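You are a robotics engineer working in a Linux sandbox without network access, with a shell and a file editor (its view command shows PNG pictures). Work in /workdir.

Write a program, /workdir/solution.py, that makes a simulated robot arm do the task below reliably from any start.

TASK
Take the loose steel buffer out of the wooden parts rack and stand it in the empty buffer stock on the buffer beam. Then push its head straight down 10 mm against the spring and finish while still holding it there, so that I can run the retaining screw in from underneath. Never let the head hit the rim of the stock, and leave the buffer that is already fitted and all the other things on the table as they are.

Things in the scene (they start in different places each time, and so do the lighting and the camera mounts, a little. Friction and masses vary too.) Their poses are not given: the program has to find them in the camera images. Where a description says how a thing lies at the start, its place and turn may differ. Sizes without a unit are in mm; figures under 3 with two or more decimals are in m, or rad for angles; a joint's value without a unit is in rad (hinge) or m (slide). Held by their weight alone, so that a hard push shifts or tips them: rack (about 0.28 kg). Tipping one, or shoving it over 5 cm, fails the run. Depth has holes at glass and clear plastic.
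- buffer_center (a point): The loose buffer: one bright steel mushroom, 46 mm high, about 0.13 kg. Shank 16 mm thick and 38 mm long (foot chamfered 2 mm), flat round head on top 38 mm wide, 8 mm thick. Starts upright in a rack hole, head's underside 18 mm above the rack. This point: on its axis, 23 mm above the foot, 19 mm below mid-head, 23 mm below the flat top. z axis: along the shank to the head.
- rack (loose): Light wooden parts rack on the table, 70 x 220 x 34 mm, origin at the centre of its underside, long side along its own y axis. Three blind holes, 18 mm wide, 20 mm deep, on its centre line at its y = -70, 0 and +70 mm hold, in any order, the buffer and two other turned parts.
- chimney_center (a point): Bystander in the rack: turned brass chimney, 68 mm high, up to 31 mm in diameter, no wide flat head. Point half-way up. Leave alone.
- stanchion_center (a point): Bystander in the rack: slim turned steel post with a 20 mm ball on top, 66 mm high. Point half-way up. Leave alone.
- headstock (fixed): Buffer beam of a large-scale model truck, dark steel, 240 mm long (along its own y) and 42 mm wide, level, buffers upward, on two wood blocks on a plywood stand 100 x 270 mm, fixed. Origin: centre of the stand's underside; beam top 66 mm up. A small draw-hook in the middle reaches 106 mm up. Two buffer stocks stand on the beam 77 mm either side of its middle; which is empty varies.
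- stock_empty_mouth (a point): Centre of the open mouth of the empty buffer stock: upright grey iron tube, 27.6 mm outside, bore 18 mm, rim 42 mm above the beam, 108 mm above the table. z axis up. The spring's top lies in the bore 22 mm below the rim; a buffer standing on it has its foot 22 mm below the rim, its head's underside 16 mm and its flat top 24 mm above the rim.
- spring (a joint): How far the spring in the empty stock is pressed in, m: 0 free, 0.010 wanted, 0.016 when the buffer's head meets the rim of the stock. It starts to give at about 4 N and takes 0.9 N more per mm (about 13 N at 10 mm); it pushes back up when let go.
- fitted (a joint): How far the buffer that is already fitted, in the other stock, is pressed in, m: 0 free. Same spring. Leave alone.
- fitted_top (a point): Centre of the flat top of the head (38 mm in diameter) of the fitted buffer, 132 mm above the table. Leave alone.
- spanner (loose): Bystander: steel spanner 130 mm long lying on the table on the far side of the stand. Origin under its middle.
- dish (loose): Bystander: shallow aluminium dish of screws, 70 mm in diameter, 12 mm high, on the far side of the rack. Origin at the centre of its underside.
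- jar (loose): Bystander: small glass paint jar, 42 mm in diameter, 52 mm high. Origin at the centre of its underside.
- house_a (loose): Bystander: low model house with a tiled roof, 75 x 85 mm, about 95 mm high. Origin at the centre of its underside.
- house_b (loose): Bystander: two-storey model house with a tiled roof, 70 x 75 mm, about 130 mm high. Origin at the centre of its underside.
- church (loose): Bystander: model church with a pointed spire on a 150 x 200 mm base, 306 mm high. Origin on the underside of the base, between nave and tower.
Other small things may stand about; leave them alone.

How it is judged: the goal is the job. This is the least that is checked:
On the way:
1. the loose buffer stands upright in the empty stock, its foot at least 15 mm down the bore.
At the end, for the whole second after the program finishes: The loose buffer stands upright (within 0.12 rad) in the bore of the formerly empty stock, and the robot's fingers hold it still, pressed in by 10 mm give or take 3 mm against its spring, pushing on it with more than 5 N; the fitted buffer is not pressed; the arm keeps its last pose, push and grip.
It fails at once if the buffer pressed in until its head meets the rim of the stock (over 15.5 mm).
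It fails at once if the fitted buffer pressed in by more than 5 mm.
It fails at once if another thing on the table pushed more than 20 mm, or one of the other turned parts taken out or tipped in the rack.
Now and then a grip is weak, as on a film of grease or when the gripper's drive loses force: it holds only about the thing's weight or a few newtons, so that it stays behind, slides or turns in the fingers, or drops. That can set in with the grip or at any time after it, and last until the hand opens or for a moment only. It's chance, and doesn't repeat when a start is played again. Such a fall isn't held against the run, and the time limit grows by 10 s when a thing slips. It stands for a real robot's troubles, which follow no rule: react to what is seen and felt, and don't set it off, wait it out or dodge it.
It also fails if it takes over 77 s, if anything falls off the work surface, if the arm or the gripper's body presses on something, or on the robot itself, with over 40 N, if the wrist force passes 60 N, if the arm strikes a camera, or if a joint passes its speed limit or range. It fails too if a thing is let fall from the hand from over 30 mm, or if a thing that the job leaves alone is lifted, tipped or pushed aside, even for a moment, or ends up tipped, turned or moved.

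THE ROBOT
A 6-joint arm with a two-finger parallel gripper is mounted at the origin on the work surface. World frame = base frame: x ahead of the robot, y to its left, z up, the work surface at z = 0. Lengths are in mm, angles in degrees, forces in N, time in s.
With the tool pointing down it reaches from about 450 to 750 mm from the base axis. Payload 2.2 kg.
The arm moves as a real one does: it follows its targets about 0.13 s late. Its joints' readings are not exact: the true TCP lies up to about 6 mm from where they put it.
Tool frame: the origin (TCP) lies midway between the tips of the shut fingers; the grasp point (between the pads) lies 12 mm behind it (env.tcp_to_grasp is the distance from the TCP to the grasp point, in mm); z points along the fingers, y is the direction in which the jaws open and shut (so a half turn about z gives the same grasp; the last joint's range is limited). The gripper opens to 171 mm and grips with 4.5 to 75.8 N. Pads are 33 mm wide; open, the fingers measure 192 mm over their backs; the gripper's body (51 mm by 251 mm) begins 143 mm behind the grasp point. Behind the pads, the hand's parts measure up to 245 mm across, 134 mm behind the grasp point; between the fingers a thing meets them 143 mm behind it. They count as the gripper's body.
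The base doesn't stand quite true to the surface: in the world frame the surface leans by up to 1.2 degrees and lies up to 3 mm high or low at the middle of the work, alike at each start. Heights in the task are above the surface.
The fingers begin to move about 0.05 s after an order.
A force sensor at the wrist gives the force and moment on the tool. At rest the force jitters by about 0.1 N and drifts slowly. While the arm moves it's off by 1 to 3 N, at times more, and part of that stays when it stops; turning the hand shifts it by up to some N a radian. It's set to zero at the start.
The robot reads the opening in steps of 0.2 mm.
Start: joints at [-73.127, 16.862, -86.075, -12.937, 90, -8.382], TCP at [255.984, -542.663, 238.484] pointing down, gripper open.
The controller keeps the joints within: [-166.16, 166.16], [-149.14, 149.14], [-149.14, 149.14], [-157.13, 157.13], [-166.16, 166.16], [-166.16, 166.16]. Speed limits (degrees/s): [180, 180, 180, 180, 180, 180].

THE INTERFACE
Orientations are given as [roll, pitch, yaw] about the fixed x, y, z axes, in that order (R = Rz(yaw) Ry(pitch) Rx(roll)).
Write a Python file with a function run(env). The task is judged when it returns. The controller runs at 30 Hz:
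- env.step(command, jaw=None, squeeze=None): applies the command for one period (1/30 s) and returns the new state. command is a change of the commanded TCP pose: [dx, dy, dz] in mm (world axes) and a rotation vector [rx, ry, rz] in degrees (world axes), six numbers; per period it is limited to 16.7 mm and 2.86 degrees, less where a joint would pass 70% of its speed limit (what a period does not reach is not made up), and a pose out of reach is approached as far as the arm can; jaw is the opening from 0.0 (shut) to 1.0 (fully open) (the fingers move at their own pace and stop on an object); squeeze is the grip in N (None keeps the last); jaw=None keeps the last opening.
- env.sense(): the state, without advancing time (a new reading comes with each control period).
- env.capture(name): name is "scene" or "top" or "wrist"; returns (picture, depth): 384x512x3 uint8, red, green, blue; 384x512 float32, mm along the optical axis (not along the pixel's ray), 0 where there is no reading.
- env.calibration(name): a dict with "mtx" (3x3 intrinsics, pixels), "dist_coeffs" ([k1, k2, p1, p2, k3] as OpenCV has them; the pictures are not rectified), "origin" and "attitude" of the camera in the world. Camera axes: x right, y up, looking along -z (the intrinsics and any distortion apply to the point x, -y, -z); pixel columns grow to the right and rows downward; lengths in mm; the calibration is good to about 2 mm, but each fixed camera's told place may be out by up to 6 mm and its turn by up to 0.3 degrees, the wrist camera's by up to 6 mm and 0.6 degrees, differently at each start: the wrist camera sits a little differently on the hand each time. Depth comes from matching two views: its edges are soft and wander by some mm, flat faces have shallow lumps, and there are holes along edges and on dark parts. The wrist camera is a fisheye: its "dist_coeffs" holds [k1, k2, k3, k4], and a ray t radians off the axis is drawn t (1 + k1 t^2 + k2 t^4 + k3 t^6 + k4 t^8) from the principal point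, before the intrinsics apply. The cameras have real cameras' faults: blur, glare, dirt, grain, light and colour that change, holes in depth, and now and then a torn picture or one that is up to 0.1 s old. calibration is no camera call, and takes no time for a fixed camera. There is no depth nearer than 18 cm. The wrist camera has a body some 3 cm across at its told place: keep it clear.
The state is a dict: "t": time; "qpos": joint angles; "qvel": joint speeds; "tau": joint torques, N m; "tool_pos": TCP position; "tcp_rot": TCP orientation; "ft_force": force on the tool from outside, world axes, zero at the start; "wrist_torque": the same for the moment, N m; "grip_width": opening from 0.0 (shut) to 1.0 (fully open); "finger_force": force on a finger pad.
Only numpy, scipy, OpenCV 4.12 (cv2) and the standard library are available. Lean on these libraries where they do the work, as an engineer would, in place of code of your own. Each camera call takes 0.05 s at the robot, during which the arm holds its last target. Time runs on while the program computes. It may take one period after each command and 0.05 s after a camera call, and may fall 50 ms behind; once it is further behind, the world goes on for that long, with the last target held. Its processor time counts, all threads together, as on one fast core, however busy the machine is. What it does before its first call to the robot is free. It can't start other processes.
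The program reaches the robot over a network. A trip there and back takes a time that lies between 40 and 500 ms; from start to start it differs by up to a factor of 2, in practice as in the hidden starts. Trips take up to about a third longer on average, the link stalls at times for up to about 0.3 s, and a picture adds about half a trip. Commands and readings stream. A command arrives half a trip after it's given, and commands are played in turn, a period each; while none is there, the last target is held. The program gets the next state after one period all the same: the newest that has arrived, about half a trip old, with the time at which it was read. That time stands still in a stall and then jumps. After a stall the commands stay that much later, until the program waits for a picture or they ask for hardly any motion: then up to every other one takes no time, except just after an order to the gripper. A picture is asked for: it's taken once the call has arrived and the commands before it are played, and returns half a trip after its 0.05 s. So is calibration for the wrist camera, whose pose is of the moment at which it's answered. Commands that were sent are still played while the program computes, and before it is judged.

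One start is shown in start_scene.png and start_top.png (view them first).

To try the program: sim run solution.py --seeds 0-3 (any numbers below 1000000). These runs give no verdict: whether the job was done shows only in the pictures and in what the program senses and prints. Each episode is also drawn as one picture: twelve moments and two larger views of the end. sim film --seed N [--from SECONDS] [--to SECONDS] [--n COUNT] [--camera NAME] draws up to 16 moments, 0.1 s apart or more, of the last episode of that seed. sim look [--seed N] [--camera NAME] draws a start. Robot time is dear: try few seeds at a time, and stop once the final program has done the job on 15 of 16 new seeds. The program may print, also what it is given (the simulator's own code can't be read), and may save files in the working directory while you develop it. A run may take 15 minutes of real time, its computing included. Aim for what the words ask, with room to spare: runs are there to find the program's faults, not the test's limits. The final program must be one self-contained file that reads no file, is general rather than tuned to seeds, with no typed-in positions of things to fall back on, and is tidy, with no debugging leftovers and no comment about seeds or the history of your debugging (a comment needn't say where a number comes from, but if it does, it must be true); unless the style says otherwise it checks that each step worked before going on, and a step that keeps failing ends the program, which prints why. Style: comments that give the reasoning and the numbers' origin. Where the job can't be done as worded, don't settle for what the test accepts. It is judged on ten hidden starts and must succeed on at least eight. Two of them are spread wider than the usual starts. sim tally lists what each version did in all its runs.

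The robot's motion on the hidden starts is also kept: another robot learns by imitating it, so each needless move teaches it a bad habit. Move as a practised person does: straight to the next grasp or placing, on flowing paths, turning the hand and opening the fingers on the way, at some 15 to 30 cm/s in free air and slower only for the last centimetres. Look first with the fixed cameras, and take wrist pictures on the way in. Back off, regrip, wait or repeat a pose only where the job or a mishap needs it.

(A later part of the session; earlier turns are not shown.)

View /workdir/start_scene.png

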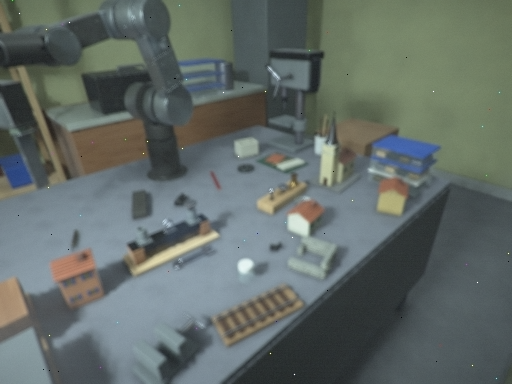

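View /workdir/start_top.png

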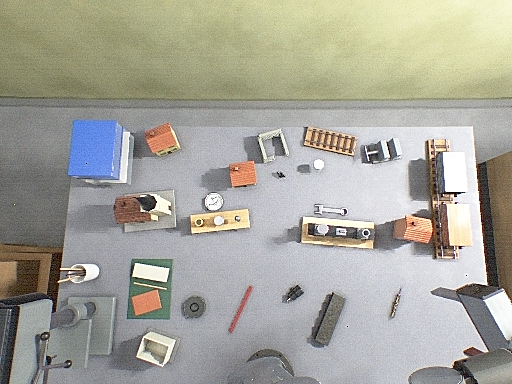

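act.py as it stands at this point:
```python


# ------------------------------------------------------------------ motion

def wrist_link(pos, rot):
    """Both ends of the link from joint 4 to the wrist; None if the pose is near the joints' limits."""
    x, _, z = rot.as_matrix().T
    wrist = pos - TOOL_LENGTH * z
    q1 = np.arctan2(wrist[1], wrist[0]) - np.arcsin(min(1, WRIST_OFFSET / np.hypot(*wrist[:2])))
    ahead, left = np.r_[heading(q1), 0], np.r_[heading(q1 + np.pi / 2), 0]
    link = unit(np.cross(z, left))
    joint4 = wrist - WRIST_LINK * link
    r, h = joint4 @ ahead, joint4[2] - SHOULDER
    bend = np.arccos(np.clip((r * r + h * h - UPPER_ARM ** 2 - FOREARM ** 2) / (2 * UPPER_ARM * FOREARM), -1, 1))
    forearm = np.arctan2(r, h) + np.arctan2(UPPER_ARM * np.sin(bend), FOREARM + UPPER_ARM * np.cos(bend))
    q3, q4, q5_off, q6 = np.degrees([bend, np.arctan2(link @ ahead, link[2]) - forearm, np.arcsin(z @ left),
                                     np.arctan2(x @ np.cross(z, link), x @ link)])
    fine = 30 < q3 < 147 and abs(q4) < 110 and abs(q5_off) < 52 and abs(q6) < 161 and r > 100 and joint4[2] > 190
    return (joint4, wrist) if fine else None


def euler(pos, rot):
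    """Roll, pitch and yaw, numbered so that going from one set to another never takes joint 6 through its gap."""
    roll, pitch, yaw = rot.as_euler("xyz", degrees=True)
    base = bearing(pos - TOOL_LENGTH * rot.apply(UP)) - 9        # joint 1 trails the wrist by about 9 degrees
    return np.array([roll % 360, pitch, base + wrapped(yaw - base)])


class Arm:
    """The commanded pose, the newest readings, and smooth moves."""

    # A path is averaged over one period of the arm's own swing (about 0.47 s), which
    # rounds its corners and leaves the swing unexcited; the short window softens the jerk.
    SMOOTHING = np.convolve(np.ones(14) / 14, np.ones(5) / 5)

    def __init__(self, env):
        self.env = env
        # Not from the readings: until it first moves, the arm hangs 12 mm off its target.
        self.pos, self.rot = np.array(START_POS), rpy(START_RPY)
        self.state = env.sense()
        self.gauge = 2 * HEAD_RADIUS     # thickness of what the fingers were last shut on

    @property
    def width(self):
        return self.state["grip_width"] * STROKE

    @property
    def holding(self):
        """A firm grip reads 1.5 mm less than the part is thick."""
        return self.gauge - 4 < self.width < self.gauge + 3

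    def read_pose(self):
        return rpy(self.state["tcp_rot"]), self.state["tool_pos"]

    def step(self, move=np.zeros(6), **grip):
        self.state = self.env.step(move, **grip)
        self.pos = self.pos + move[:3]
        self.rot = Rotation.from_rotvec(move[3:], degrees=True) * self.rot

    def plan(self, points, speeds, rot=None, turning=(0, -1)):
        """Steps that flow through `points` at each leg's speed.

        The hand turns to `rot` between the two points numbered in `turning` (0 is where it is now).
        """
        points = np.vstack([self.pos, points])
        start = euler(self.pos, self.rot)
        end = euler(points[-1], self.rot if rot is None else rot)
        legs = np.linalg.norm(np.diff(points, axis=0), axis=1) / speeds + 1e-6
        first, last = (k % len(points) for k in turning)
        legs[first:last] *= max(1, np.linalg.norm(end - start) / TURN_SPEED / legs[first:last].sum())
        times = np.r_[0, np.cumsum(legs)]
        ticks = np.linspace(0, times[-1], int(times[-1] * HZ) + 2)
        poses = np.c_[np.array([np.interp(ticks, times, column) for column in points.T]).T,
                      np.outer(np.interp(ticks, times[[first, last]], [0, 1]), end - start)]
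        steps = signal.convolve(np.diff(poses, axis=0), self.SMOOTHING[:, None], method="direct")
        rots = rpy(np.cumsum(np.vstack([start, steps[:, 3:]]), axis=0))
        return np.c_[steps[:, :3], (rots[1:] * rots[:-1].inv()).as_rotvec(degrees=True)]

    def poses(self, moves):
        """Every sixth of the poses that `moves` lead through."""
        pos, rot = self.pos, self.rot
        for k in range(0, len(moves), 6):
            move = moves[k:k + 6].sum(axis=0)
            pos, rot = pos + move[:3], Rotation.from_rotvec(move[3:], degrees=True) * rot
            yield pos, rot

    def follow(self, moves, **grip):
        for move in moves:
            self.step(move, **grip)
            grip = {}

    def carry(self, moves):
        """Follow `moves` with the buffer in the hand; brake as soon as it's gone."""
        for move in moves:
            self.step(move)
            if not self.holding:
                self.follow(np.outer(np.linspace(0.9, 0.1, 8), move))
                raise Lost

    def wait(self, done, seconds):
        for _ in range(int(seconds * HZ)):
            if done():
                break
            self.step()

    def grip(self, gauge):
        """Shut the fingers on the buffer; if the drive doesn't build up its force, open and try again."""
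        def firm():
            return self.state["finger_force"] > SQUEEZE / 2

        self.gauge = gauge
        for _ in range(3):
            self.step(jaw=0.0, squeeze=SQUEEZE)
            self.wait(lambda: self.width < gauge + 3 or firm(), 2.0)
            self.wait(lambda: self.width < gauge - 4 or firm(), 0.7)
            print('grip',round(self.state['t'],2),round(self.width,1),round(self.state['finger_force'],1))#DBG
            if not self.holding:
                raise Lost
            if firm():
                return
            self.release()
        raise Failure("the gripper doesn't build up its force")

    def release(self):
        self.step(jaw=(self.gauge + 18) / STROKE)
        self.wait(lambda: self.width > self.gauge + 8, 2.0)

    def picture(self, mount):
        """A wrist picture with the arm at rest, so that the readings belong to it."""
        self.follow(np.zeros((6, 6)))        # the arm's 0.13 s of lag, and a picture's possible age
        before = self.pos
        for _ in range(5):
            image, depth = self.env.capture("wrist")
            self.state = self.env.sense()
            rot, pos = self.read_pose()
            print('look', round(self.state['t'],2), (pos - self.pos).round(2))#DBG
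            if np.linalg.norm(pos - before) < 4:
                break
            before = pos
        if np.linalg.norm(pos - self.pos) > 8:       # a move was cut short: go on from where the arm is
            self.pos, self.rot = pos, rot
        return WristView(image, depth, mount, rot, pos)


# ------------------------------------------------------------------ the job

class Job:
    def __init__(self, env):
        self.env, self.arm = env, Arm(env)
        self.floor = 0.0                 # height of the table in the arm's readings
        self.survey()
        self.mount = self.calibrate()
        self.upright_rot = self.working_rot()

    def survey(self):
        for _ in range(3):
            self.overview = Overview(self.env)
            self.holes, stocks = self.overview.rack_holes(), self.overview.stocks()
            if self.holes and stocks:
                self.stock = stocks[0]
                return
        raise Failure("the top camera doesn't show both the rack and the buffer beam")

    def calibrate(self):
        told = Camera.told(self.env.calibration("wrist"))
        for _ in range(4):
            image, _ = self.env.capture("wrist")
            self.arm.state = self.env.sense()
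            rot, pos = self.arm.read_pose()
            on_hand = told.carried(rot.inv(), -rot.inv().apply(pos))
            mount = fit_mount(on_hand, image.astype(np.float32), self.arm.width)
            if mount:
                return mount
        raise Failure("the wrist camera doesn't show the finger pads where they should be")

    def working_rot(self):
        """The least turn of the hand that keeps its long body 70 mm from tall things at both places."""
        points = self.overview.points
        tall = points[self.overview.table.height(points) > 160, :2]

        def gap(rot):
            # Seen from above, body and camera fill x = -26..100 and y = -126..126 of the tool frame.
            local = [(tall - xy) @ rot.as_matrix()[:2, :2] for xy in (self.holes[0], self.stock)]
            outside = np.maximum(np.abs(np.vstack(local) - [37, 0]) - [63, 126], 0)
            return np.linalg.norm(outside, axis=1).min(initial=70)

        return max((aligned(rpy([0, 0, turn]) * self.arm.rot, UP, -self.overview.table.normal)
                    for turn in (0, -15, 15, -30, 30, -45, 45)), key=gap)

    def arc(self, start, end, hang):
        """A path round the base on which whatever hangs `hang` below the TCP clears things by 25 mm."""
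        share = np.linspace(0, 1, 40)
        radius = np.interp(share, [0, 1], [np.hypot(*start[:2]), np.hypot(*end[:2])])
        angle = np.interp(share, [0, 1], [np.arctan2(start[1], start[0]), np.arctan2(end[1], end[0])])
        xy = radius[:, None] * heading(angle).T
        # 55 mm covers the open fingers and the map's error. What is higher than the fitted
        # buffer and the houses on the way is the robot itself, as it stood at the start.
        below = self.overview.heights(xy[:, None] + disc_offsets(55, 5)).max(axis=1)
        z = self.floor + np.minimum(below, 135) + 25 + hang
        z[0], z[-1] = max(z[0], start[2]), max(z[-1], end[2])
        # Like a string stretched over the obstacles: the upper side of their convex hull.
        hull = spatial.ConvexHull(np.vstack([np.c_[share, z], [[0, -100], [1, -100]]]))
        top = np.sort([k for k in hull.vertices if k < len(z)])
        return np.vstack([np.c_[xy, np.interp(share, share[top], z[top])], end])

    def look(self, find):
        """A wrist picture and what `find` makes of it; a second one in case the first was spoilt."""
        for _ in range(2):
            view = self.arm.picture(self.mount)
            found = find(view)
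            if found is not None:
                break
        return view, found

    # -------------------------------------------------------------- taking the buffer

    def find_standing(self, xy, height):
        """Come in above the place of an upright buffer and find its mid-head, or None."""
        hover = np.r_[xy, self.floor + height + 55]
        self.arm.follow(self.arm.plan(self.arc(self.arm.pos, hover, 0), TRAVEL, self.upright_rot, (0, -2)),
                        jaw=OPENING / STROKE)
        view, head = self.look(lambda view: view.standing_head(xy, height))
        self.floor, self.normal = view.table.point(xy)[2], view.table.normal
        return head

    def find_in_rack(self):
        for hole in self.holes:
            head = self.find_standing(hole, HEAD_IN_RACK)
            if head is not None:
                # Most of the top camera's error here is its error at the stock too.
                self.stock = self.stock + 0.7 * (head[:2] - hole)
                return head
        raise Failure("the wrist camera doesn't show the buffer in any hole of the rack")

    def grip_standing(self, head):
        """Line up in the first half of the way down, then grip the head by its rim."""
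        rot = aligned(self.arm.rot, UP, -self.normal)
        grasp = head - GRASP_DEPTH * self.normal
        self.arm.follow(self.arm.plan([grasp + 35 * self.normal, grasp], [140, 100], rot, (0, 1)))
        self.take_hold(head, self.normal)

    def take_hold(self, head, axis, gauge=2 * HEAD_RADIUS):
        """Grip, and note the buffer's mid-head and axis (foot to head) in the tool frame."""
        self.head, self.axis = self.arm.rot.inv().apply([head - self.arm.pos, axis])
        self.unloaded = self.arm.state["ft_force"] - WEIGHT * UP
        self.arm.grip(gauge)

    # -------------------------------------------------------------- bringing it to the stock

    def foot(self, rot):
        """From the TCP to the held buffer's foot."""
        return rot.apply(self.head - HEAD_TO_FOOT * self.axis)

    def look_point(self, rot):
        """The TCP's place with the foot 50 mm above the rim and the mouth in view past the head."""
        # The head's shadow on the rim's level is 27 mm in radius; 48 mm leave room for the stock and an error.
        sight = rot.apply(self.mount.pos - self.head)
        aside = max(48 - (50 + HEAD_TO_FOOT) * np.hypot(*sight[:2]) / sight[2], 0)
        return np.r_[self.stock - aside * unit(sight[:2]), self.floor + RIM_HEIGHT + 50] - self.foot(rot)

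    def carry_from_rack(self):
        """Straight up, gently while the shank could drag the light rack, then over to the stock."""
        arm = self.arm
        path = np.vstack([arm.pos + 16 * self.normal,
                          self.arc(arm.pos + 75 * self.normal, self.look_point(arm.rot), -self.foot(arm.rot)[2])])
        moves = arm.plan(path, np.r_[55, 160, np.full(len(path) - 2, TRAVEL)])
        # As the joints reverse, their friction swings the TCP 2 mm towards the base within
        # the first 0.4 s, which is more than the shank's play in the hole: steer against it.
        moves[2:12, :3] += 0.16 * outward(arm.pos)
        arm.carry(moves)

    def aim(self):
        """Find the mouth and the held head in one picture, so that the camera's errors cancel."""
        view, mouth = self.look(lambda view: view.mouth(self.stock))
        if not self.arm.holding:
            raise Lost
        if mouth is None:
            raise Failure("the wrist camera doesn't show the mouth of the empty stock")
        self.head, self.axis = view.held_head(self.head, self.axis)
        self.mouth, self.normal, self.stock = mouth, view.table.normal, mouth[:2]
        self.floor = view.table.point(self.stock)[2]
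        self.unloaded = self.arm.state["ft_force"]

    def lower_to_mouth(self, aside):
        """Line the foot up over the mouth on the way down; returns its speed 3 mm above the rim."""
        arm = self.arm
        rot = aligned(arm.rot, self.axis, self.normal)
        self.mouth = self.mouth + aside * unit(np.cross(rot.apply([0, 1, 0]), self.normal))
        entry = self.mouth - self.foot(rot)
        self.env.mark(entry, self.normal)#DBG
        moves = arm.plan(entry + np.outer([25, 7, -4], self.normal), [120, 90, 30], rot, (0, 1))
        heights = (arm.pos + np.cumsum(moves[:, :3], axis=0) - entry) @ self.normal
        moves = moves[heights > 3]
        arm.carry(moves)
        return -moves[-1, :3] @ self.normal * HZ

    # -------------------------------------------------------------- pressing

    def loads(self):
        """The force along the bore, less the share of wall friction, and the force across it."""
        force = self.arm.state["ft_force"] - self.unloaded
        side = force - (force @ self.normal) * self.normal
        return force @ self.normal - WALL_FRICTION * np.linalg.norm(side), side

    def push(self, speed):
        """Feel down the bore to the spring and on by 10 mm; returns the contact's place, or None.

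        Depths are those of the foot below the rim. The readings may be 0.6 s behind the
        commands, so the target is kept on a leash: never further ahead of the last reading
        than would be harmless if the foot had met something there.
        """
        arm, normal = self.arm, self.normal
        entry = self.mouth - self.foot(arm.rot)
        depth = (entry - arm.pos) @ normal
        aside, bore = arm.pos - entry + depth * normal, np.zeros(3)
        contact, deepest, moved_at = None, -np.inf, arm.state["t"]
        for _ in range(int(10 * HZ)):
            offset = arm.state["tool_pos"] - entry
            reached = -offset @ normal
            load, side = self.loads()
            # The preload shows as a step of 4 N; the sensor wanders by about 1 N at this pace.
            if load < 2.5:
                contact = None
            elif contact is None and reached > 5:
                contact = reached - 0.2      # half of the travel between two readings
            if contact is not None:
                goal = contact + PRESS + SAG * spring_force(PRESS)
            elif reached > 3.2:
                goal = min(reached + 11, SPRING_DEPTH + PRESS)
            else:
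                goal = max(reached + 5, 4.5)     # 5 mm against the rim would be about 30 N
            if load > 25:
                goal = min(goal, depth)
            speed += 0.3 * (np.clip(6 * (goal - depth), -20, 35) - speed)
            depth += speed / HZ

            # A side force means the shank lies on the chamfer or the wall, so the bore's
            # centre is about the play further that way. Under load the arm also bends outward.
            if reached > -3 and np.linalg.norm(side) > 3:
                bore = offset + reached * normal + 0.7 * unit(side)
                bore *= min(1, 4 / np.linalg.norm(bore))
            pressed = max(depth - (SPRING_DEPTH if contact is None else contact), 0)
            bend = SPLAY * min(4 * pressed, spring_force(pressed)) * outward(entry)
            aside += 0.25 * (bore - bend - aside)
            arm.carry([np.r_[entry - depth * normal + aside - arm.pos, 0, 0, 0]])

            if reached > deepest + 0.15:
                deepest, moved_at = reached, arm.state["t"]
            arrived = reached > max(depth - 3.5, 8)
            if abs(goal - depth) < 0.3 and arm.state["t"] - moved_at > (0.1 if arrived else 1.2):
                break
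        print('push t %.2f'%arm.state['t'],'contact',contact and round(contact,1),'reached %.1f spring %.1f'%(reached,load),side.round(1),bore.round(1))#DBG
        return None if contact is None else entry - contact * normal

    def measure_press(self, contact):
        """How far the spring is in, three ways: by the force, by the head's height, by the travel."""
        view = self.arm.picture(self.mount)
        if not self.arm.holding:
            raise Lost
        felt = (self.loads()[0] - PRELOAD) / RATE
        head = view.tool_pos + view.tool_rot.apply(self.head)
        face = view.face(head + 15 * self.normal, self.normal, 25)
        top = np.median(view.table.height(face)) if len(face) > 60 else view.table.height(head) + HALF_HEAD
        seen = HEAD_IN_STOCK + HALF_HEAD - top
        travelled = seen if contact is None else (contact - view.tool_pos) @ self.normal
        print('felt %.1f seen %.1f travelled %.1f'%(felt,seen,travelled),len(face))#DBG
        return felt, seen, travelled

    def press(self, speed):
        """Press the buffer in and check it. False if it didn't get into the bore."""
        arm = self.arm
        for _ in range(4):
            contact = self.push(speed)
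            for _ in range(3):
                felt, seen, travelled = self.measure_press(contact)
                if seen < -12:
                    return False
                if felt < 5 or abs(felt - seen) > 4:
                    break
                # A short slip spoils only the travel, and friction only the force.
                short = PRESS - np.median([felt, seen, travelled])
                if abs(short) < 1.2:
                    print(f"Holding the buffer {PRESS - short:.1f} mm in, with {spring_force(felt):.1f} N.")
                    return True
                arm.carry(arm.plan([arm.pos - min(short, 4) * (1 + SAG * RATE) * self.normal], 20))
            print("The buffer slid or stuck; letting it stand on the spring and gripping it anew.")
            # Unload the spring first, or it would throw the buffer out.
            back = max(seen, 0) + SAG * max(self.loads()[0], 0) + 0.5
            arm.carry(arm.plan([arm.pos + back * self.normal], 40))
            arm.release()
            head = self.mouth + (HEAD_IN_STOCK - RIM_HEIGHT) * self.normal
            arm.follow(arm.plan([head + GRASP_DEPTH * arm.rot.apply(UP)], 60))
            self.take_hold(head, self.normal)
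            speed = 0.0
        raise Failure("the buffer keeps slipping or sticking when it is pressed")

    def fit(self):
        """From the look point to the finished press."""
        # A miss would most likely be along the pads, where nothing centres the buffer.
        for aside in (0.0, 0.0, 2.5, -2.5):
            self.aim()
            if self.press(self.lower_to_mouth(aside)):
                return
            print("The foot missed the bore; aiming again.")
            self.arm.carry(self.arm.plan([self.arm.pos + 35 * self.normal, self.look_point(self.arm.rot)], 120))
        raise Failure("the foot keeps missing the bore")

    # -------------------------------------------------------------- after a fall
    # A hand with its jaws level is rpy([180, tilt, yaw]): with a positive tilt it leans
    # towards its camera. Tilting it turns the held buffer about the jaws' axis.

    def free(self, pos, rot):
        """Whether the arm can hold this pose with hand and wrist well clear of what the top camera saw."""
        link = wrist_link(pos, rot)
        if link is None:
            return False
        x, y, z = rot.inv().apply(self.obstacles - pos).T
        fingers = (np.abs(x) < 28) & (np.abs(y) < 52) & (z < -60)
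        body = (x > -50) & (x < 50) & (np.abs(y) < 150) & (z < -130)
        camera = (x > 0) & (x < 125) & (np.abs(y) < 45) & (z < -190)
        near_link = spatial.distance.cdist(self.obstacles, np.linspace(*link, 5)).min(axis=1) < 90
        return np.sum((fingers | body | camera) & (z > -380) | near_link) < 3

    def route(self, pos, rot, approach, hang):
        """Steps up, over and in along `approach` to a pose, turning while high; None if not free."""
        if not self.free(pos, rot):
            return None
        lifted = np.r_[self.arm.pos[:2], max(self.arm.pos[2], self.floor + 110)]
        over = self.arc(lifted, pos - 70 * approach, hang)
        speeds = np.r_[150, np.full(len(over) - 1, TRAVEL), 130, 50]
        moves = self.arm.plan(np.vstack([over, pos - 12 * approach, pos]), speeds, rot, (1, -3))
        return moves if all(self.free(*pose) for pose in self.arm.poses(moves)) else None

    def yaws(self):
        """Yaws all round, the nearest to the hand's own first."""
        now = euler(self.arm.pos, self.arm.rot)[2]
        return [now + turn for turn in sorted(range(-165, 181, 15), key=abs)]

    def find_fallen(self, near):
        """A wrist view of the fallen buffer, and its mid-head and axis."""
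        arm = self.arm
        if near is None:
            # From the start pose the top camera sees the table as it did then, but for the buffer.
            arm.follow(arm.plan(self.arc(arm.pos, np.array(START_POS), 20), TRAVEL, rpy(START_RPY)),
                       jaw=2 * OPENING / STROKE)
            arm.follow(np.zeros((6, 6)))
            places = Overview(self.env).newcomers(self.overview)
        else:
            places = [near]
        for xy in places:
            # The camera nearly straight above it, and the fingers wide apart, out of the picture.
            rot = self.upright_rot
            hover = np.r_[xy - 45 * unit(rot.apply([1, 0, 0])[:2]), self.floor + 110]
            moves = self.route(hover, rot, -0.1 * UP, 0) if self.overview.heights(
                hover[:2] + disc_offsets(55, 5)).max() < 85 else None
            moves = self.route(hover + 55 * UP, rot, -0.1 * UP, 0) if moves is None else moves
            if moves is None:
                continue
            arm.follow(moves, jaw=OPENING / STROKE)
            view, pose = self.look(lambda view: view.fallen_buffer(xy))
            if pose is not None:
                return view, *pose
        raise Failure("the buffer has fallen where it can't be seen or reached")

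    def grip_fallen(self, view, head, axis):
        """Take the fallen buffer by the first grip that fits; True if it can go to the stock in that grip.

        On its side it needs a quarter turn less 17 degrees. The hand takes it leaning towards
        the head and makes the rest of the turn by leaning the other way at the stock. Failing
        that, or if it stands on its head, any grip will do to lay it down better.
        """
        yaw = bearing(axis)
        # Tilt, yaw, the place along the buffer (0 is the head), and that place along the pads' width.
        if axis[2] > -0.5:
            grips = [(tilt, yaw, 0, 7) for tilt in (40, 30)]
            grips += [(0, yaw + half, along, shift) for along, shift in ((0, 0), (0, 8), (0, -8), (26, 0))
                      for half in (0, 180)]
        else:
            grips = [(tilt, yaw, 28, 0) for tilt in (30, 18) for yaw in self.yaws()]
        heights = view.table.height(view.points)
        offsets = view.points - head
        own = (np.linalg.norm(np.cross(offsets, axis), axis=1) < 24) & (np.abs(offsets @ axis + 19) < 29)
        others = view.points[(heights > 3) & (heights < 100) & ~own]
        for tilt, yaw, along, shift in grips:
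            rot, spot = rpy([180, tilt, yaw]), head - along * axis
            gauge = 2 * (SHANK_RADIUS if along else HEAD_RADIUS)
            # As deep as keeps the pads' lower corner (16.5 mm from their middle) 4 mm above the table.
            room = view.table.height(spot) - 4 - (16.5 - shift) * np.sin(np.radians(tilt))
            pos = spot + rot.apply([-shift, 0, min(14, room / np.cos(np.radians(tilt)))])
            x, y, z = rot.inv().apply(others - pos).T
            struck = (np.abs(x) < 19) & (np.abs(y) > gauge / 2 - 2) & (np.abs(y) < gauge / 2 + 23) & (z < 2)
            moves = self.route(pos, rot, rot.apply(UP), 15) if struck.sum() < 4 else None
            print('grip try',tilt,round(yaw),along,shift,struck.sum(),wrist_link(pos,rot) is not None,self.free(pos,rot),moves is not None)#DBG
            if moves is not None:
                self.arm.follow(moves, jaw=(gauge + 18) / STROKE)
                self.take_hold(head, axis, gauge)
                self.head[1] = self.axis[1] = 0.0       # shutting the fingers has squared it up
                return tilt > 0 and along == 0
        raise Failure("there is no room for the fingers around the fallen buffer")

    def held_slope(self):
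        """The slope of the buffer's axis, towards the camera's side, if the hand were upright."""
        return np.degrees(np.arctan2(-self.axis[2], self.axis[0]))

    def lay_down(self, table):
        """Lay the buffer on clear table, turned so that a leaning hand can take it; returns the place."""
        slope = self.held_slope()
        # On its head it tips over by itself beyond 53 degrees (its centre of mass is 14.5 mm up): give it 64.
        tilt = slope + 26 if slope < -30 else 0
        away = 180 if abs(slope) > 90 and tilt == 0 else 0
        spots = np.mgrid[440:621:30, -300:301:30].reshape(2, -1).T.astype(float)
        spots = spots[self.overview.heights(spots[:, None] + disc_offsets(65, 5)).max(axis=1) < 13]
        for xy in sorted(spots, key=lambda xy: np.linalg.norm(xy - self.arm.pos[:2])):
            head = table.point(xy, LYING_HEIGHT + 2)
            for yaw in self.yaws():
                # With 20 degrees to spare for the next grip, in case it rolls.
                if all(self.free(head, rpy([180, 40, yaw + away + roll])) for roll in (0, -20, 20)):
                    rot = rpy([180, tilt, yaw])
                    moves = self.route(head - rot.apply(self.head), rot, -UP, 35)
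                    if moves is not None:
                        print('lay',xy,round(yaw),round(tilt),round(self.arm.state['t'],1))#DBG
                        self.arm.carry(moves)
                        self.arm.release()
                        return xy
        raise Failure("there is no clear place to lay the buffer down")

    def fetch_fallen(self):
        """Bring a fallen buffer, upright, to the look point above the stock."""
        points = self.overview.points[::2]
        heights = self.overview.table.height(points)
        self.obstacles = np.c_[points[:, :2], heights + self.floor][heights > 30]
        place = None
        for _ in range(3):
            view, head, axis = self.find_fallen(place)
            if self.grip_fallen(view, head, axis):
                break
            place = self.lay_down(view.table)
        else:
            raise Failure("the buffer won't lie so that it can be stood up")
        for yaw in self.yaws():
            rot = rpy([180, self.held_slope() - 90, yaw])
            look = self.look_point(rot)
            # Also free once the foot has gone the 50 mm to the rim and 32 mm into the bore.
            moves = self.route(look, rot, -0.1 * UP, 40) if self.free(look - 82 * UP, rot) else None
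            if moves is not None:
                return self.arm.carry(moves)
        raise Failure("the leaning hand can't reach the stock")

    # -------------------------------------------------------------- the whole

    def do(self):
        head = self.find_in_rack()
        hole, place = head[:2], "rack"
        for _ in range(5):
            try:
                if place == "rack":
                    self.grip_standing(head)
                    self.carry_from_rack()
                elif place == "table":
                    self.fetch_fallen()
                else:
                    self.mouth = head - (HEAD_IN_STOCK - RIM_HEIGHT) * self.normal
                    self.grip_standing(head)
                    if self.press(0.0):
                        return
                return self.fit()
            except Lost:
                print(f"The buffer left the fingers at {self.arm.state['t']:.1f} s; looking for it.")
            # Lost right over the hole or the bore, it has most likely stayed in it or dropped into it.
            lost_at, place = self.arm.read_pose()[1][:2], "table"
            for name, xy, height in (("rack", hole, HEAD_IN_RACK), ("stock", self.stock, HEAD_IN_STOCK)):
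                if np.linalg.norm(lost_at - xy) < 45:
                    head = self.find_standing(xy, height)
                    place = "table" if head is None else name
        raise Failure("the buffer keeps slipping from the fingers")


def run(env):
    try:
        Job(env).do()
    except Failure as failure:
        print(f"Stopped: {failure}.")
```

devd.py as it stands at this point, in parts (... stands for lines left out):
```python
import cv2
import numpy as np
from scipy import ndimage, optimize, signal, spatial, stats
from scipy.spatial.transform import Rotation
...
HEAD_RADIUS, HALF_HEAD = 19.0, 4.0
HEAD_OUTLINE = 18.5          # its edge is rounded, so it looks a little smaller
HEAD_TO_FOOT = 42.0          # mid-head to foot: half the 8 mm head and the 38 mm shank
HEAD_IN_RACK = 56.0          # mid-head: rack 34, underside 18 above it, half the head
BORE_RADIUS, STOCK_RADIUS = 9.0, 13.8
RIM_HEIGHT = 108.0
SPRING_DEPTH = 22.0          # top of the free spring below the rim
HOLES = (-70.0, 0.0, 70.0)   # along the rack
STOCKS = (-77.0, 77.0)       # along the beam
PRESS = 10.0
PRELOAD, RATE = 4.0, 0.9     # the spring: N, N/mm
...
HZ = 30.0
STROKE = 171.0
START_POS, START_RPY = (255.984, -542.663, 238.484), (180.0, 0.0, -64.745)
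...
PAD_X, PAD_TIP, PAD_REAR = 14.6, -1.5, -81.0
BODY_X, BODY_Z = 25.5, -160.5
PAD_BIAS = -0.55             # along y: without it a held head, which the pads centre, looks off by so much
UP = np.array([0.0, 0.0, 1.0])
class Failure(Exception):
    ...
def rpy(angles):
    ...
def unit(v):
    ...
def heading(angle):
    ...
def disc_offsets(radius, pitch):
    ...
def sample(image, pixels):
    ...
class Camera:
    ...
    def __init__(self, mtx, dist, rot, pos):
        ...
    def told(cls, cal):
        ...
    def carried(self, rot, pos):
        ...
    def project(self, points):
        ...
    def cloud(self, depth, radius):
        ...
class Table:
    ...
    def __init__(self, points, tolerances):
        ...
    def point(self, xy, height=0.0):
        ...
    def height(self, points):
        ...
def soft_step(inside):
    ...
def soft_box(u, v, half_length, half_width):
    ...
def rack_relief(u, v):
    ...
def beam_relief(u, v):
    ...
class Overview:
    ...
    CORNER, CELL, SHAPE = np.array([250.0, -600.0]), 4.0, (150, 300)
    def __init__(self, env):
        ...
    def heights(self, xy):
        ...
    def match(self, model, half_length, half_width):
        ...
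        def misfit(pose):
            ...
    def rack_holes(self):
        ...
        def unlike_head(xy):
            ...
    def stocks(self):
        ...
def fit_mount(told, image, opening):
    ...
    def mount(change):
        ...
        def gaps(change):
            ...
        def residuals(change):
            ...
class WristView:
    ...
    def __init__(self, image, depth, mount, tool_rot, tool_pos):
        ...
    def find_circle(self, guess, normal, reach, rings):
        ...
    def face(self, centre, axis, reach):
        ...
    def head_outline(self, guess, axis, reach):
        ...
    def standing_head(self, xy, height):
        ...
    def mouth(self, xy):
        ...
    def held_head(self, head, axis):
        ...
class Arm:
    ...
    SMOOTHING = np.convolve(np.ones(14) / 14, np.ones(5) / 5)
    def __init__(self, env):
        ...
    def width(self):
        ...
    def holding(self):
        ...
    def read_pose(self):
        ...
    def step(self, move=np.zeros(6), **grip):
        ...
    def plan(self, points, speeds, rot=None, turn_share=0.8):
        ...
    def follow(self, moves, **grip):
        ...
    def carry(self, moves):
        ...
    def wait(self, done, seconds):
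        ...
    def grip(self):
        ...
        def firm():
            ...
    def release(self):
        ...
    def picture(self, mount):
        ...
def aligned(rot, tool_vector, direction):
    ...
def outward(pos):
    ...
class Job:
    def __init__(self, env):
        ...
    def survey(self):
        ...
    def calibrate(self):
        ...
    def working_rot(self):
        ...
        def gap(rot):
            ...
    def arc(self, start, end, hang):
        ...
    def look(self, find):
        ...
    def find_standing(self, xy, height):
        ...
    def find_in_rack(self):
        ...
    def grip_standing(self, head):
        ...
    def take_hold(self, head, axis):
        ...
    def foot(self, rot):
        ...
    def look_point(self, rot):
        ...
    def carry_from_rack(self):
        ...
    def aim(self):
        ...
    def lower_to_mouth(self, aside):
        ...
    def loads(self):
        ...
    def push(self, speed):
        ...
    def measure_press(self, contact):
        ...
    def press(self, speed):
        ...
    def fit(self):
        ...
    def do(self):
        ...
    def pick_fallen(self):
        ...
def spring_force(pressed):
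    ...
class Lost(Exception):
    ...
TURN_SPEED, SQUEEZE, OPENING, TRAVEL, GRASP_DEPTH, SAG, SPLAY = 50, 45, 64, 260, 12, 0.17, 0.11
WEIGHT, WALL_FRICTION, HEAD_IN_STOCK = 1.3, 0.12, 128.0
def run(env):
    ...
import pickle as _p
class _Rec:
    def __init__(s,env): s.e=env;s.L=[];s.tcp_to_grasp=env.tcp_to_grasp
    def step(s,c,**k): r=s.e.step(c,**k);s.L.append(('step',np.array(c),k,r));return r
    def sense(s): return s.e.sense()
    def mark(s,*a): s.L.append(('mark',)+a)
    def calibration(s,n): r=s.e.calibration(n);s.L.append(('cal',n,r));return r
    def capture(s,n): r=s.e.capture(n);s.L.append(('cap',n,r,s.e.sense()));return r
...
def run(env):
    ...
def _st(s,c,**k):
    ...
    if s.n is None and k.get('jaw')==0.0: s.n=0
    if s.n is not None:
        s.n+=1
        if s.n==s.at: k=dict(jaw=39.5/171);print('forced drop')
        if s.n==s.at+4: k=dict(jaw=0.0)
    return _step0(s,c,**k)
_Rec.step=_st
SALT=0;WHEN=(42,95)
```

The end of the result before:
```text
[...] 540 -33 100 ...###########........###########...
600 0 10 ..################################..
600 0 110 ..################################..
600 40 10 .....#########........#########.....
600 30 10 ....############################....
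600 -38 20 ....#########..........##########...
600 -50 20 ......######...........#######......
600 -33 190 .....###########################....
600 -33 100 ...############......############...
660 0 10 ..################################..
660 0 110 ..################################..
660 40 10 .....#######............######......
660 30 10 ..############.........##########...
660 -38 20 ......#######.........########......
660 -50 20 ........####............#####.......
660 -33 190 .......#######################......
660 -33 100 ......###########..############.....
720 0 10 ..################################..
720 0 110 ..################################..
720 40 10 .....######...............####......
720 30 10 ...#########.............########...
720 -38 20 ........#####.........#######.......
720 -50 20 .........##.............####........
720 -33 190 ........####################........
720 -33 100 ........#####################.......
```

```bash
cd /workdir; python3 - <<'E'
s=open('act.py').read()
a=s.index("            # The camera nearly straight above it");b=s.index("            arm.follow(moves, jaw=OPENING / STROKE)\n            view, pose")
s=s[:a]+'''            # The camera nearly straight above it, so that the fingers are out of the way.
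            hover = xy - 50 * unit(self.upright_rot.apply([1, 0, 0])[:2])
            height = max(self.overview.heights(hover + disc_offsets(55, 5)).max() + 25, 100)
            moves = self.route(np.r_[hover, self.floor + height], self.upright_rot, np.zeros(3), 0)
            if moves is None:
                continue
'''+s[b:]
s=s.replace("jaw=2 * OPENING / STROKE","jaw=OPENING / STROKE").replace("self.route(look, rot, -0.1 * UP, 40)","self.route(look, rot, np.zeros(3), 40)")
s=s.replace('''        self.obstacles = np.c_[points[:, :2], heights + self.floor][heights > 30]
''','''        robot = np.abs(points @ np.cross(UP, outward(np.array(START_POS)))) < 170     # the arm at the start
        self.obstacles = np.c_[points[:, :2], heights + self.floor][(heights > 30) & ~robot]
''')
open('act.py','w').write(s)
E
(cat percept.py act.py wrap.py drop.py; echo "SALT=0;WHEN=(42,95)") > devd.py; sim run devd.py --seeds 21,22,25,27 | grep -v "look \|printed"| sed 's/array//g;s/np.float32//g'
```

```text
seed 21: ran (45.6 s, 0.54 s of it while the program computed)
  peaks (forces smoothed over 0.04 s; joint_speed as a share of its limit): {'wrist_N': 13.01, 'joint_speed': 0.6}
    head [ 439.  -188.1   47.4] 1.0 247 -0.1 [-7.4 -5.3]
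    grip 5.8 36.3 45.0
    forced drop
    The buffer left the fingers at 8.2 s; looking for it.
    newcomers [(([266., 536.]), (3.6)), (([574., -40.]), (13.8))]
    fallen [1.46 1.88 2.34 2.83] [574.  -49.   13.6  30.   17. ] [572.4 -46.9  12.   32.4  16.3] 17.7 0.95
    grip try 40 32 0 7 8 True True False
    grip try 30 32 0 7 7 True True False
    grip try 0 32 0 0 3 True True True
    grip 19.62 36.5 45.0
    lay [560. -60.] -58 0 19.6
    fallen [1.95 2.24 2.46 2.83] [560.  -60.   13.4 300.   17. ] [559.1 -57.1  11.2 303.5  17.5] 17.1 0.9
    grip try 40 -56 0 7 5 True True False
    grip try 30 -56 0 7 4 True True False
    grip try 0 -56 0 0 9 True True False
    grip try 0 124 0 0 9 True True False
    grip try 0 -56 0 8 9 True True False
    grip try 0 124 0 8 9 True True False
    grip try 0 -56 0 -8 9 True True False
    grip try 0 124 0 -8 9 True True False
    grip try 0 -56 26 0 0 True True True
    grip 27.57 15.4 38.0
    lay [560. -30.] -56 0 27.6
    fallen [2.01 2.31 2.62 2.91] [560.  -33.   13.1 300.   17. ] [559.6 -29.7  10.9 303.6  17.1] 17.1 0.88
    grip try 40 -56 0 7 3 True True True
    grip 34.83 36.5 45.0
    mouth [591.7 282.9 104.9] 1.0 [ -2.1 -12.4]
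    face 438 1.0
    face 429 0.9
    held [  7.75  -0.2  -10.37] 1.0
    push t 41.46 contact 22.1 reached 30.8 spring 11.4 [-3.   1.7 -0.1] [0.3 0.2 0. ]
    felt 8.5 seen 9.2 travelled 8.8 429
    felt 9.6 seen 10.4 travelled 10.0 423
    Holding the buffer 10.0 mm in, with 12.6 N.
    log 448320
seed 22: ran (43.27 s, 0.68 s of it while the program computed)
  peaks (forces smoothed over 0.04 s; joint_speed as a share of its limit): {'wrist_N': 4.92, 'joint_speed': 0.46}
    head [549.2  76.1  47.1] 1.0 241 0.3 [ 0.6 -1.9]
    grip 7.28 36.2 45.0
    forced drop
    mouth [ 460.5 -295.7   96. ] 1.0 [-1.9  1.8]
    The buffer left the fingers at 10.7 s; looking for it.
    head [ 459.3 -308.7  115.7] 1.0 217 -57.9 [ -3.2 -11.2]
    head [ 459.3 -308.8  115.7] 0.98 228 -53.8 [ -3.2 -11.2]
    newcomers [(([ 566., -188.]), (20.8)), (([798., 172.]), (4.5))]
    fallen [2.75 3.13 3.18 3.18] [ 5.66e+02 -1.88e+02 -5.00e-01  0.00e+00 -9.00e+01] [ 5.610e+02 -1.858e+02 -2.000e-01 -1.400e+00 -9.920e+01] 9.3 0.71
    grip try 30 -95 28 0 0 True True True
    grip 21.06 15.4 43.7
    lay [ 590. -180.] 55 -33 21.1
    fallen [1.15 5.4  5.47 5.49] [ 596.  -174.    -5.1    0.   -90. ] [ 597.3 -172.9   -5.1   -2.9  -91. ] 4.0 0.89
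    grip try 30 -95 28 0 0 True True True
    grip 32.58 15.4 34.9
    lay [ 590. -180.] 55 -34 32.6
    fallen [1.36 1.5  2.24 2.55] [ 587.  -189.    10.1   30.    17. ] [ 585.5 -188.7    7.9   33.2   14.4] 17.1 0.98
    grip try 40 33 0 7 11 True True False
    grip try 30 33 0 7 6 True True False
    grip try 0 33 0 0 8 True True False
    grip try 0 213 0 0 8 True True False
    grip try 0 33 0 8 38 True True False
    grip try 0 213 0 8 6 True True False
    grip try 0 33 0 -8 6 True True False
    grip try 0 213 0 -8 38 True True False
    grip try 0 33 26 0 29 True True False
    grip try 0 213 26 0 29 True True False
    Stopped: there is no room for the fingers around the fallen buffer.
    log 421214
seed 25: ran (40.03 s, 0.56 s of it while the program computed)
  peaks (forces smoothed over 0.04 s; joint_speed as a share of its limit): {'wrist_N': 13.19, 'joint_speed': 0.35}
    head [ 423.  -158.8   43.7] 1.0 236 0.5 [-1.6  2.1]
    grip 5.24 36.3 45.8
    forced drop
    The buffer left the fingers at 6.9 s; looking for it.
    newcomers [(([ 466., -104.]), (10.9))]
    fallen [1.13 4.14 4.31 4.35] [ 469.  -107.    -7.3    0.   -90. ] [ 469.6 -106.6   -7.2    1.7  -89. ] 4.0 0.92
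    grip try 30 -65 28 0 81 True True False
    grip try 30 -80 28 0 55 True True False
    grip try 30 -50 28 0 87 True True False
    grip try 30 -95 28 0 22 True True False
    grip try 30 -35 28 0 73 True True False
    grip try 30 -110 28 0 0 True True True
    grip 16.19 15.2 45.2
    lay [ 530. -180.] -95 -34 16.2
    fallen [1.46 1.68 2.38 2.39] [ 533.  -174.     8.3  255.    17. ] [ 530.8 -172.9    8.3  251.    17.2] 19.3 0.9
    grip try 40 -109 0 7 4 True True False
    grip try 30 -109 0 7 4 True True False
    grip try 0 -109 0 0 5 True True False
    grip try 0 71 0 0 5 True True False
    grip try 0 -109 0 8 5 True True False
    grip try 0 71 0 8 5 True True False
    grip try 0 -109 0 -8 5 True True False
    grip try 0 71 0 -8 5 True True False
    grip try 0 -109 26 0 2 True True True
    grip 24.32 15.4 45.2
    lay [ 560. -150.] -109 0 24.3
    fallen [1.33 1.64 2.44 2.46] [ 560.  -150.     9.4  255.    17. ] [ 559.4 -149.2    9.4  251.5   17.6] 19.2 0.98
    grip try 40 -109 0 7 3 True True True
    grip 31.99 36.5 46.2
    mouth [529.1 139.9  99.5] 1.0 [ 3.9 -6.7]
    face 411 2.0
    face 406 0.1
    held [ 3.27  0.09 -8.16] 1.0
    push t 38.17 contact 21.4 reached 31.2 spring 12.8 [-3.6  1.2 -0.1] [-0.5  0.  -0. ]
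    felt 10.3 seen 9.7 travelled 10.3 407
    Holding the buffer 10.3 mm in, with 13.2 N.
    log 423723
seed 27: ran (35.85 s, 0.62 s of it while the program computed)
  peaks (forces smoothed over 0.04 s; joint_speed as a share of its limit): {'wrist_N': 10.65, 'joint_speed': 0.47}
    head [451.8 149.6  49. ] 1.0 240 0.1 [-2.  -3.4]
    grip 6.92 36.3 45.1
    forced drop
    The buffer left the fingers at 8.7 s; looking for it.
    newcomers [(([510., 192.]), (8.1)), (([846., 492.]), (3.6))]
    fallen [1.03 4.01 4.13 4.34] [507.  186.   -1.9   0.  -90. ] [508.2 186.5  -1.8   1.5 -88.4] 4.0 0.95
    grip try 30 -65 28 0 75 True True False
    grip try 30 -80 28 0 80 True True False
    grip try 30 -50 28 0 55 True True False
    grip try 30 -95 28 0 74 True True False
    grip try 30 -35 28 0 47 True True False
    grip try 30 -110 28 0 64 True False False
    grip try 30 -20 28 0 30 True True False
    grip try 30 -125 28 0 46 False False False
    grip try 30 -5 28 0 8 True True False
    grip try 30 -140 28 0 19 False False False
    grip try 30 10 28 0 0 True True True
    grip 20.28 15.2 45.2
    lay [590. 120.] -65 -32 20.3
    fallen [1.45 4.62 4.69 4.71] [572.  129.    3.6   0.  -90. ] [571.7 129.8   2.3   1.6 -92.5] 7.8 0.91
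    grip try 30 -65 28 0 0 True True True
    grip 28.74 15.4 30.0
    lay [590. 120.] -65 -35 28.7
    fallen [1.65 2.08 2.23 2.74] [596.  123.   20.2 285.   17. ] [596.7 126.6  17.5 286.1  16.9] 21.6 0.98
    grip try 40 -74 0 7 20 True True False
    grip try 30 -74 0 7 25 True True False
    grip try 0 -74 0 0 35 True True False
    grip try 0 106 0 0 35 True True False
    grip try 0 -74 0 8 41 True True False
    grip try 0 106 0 8 24 True True False
    grip try 0 -74 0 -8 24 True True False
    grip try 0 106 0 -8 41 True True False
    grip try 0 -74 26 0 214 True True False
    grip try 0 106 26 0 214 True True False
    Stopped: there is no room for the fingers around the fallen buffer.
    log 425674
seed 21 drawn, picture: /workdir/pics/film_43_21.png
seed 22 drawn, picture: /workdir/pics/film_43_22.png
seed 25 drawn, picture: /workdir/pics/film_43_25.png
seed 27 drawn, picture: /workdir/pics/film_43_27.png
4 run
```

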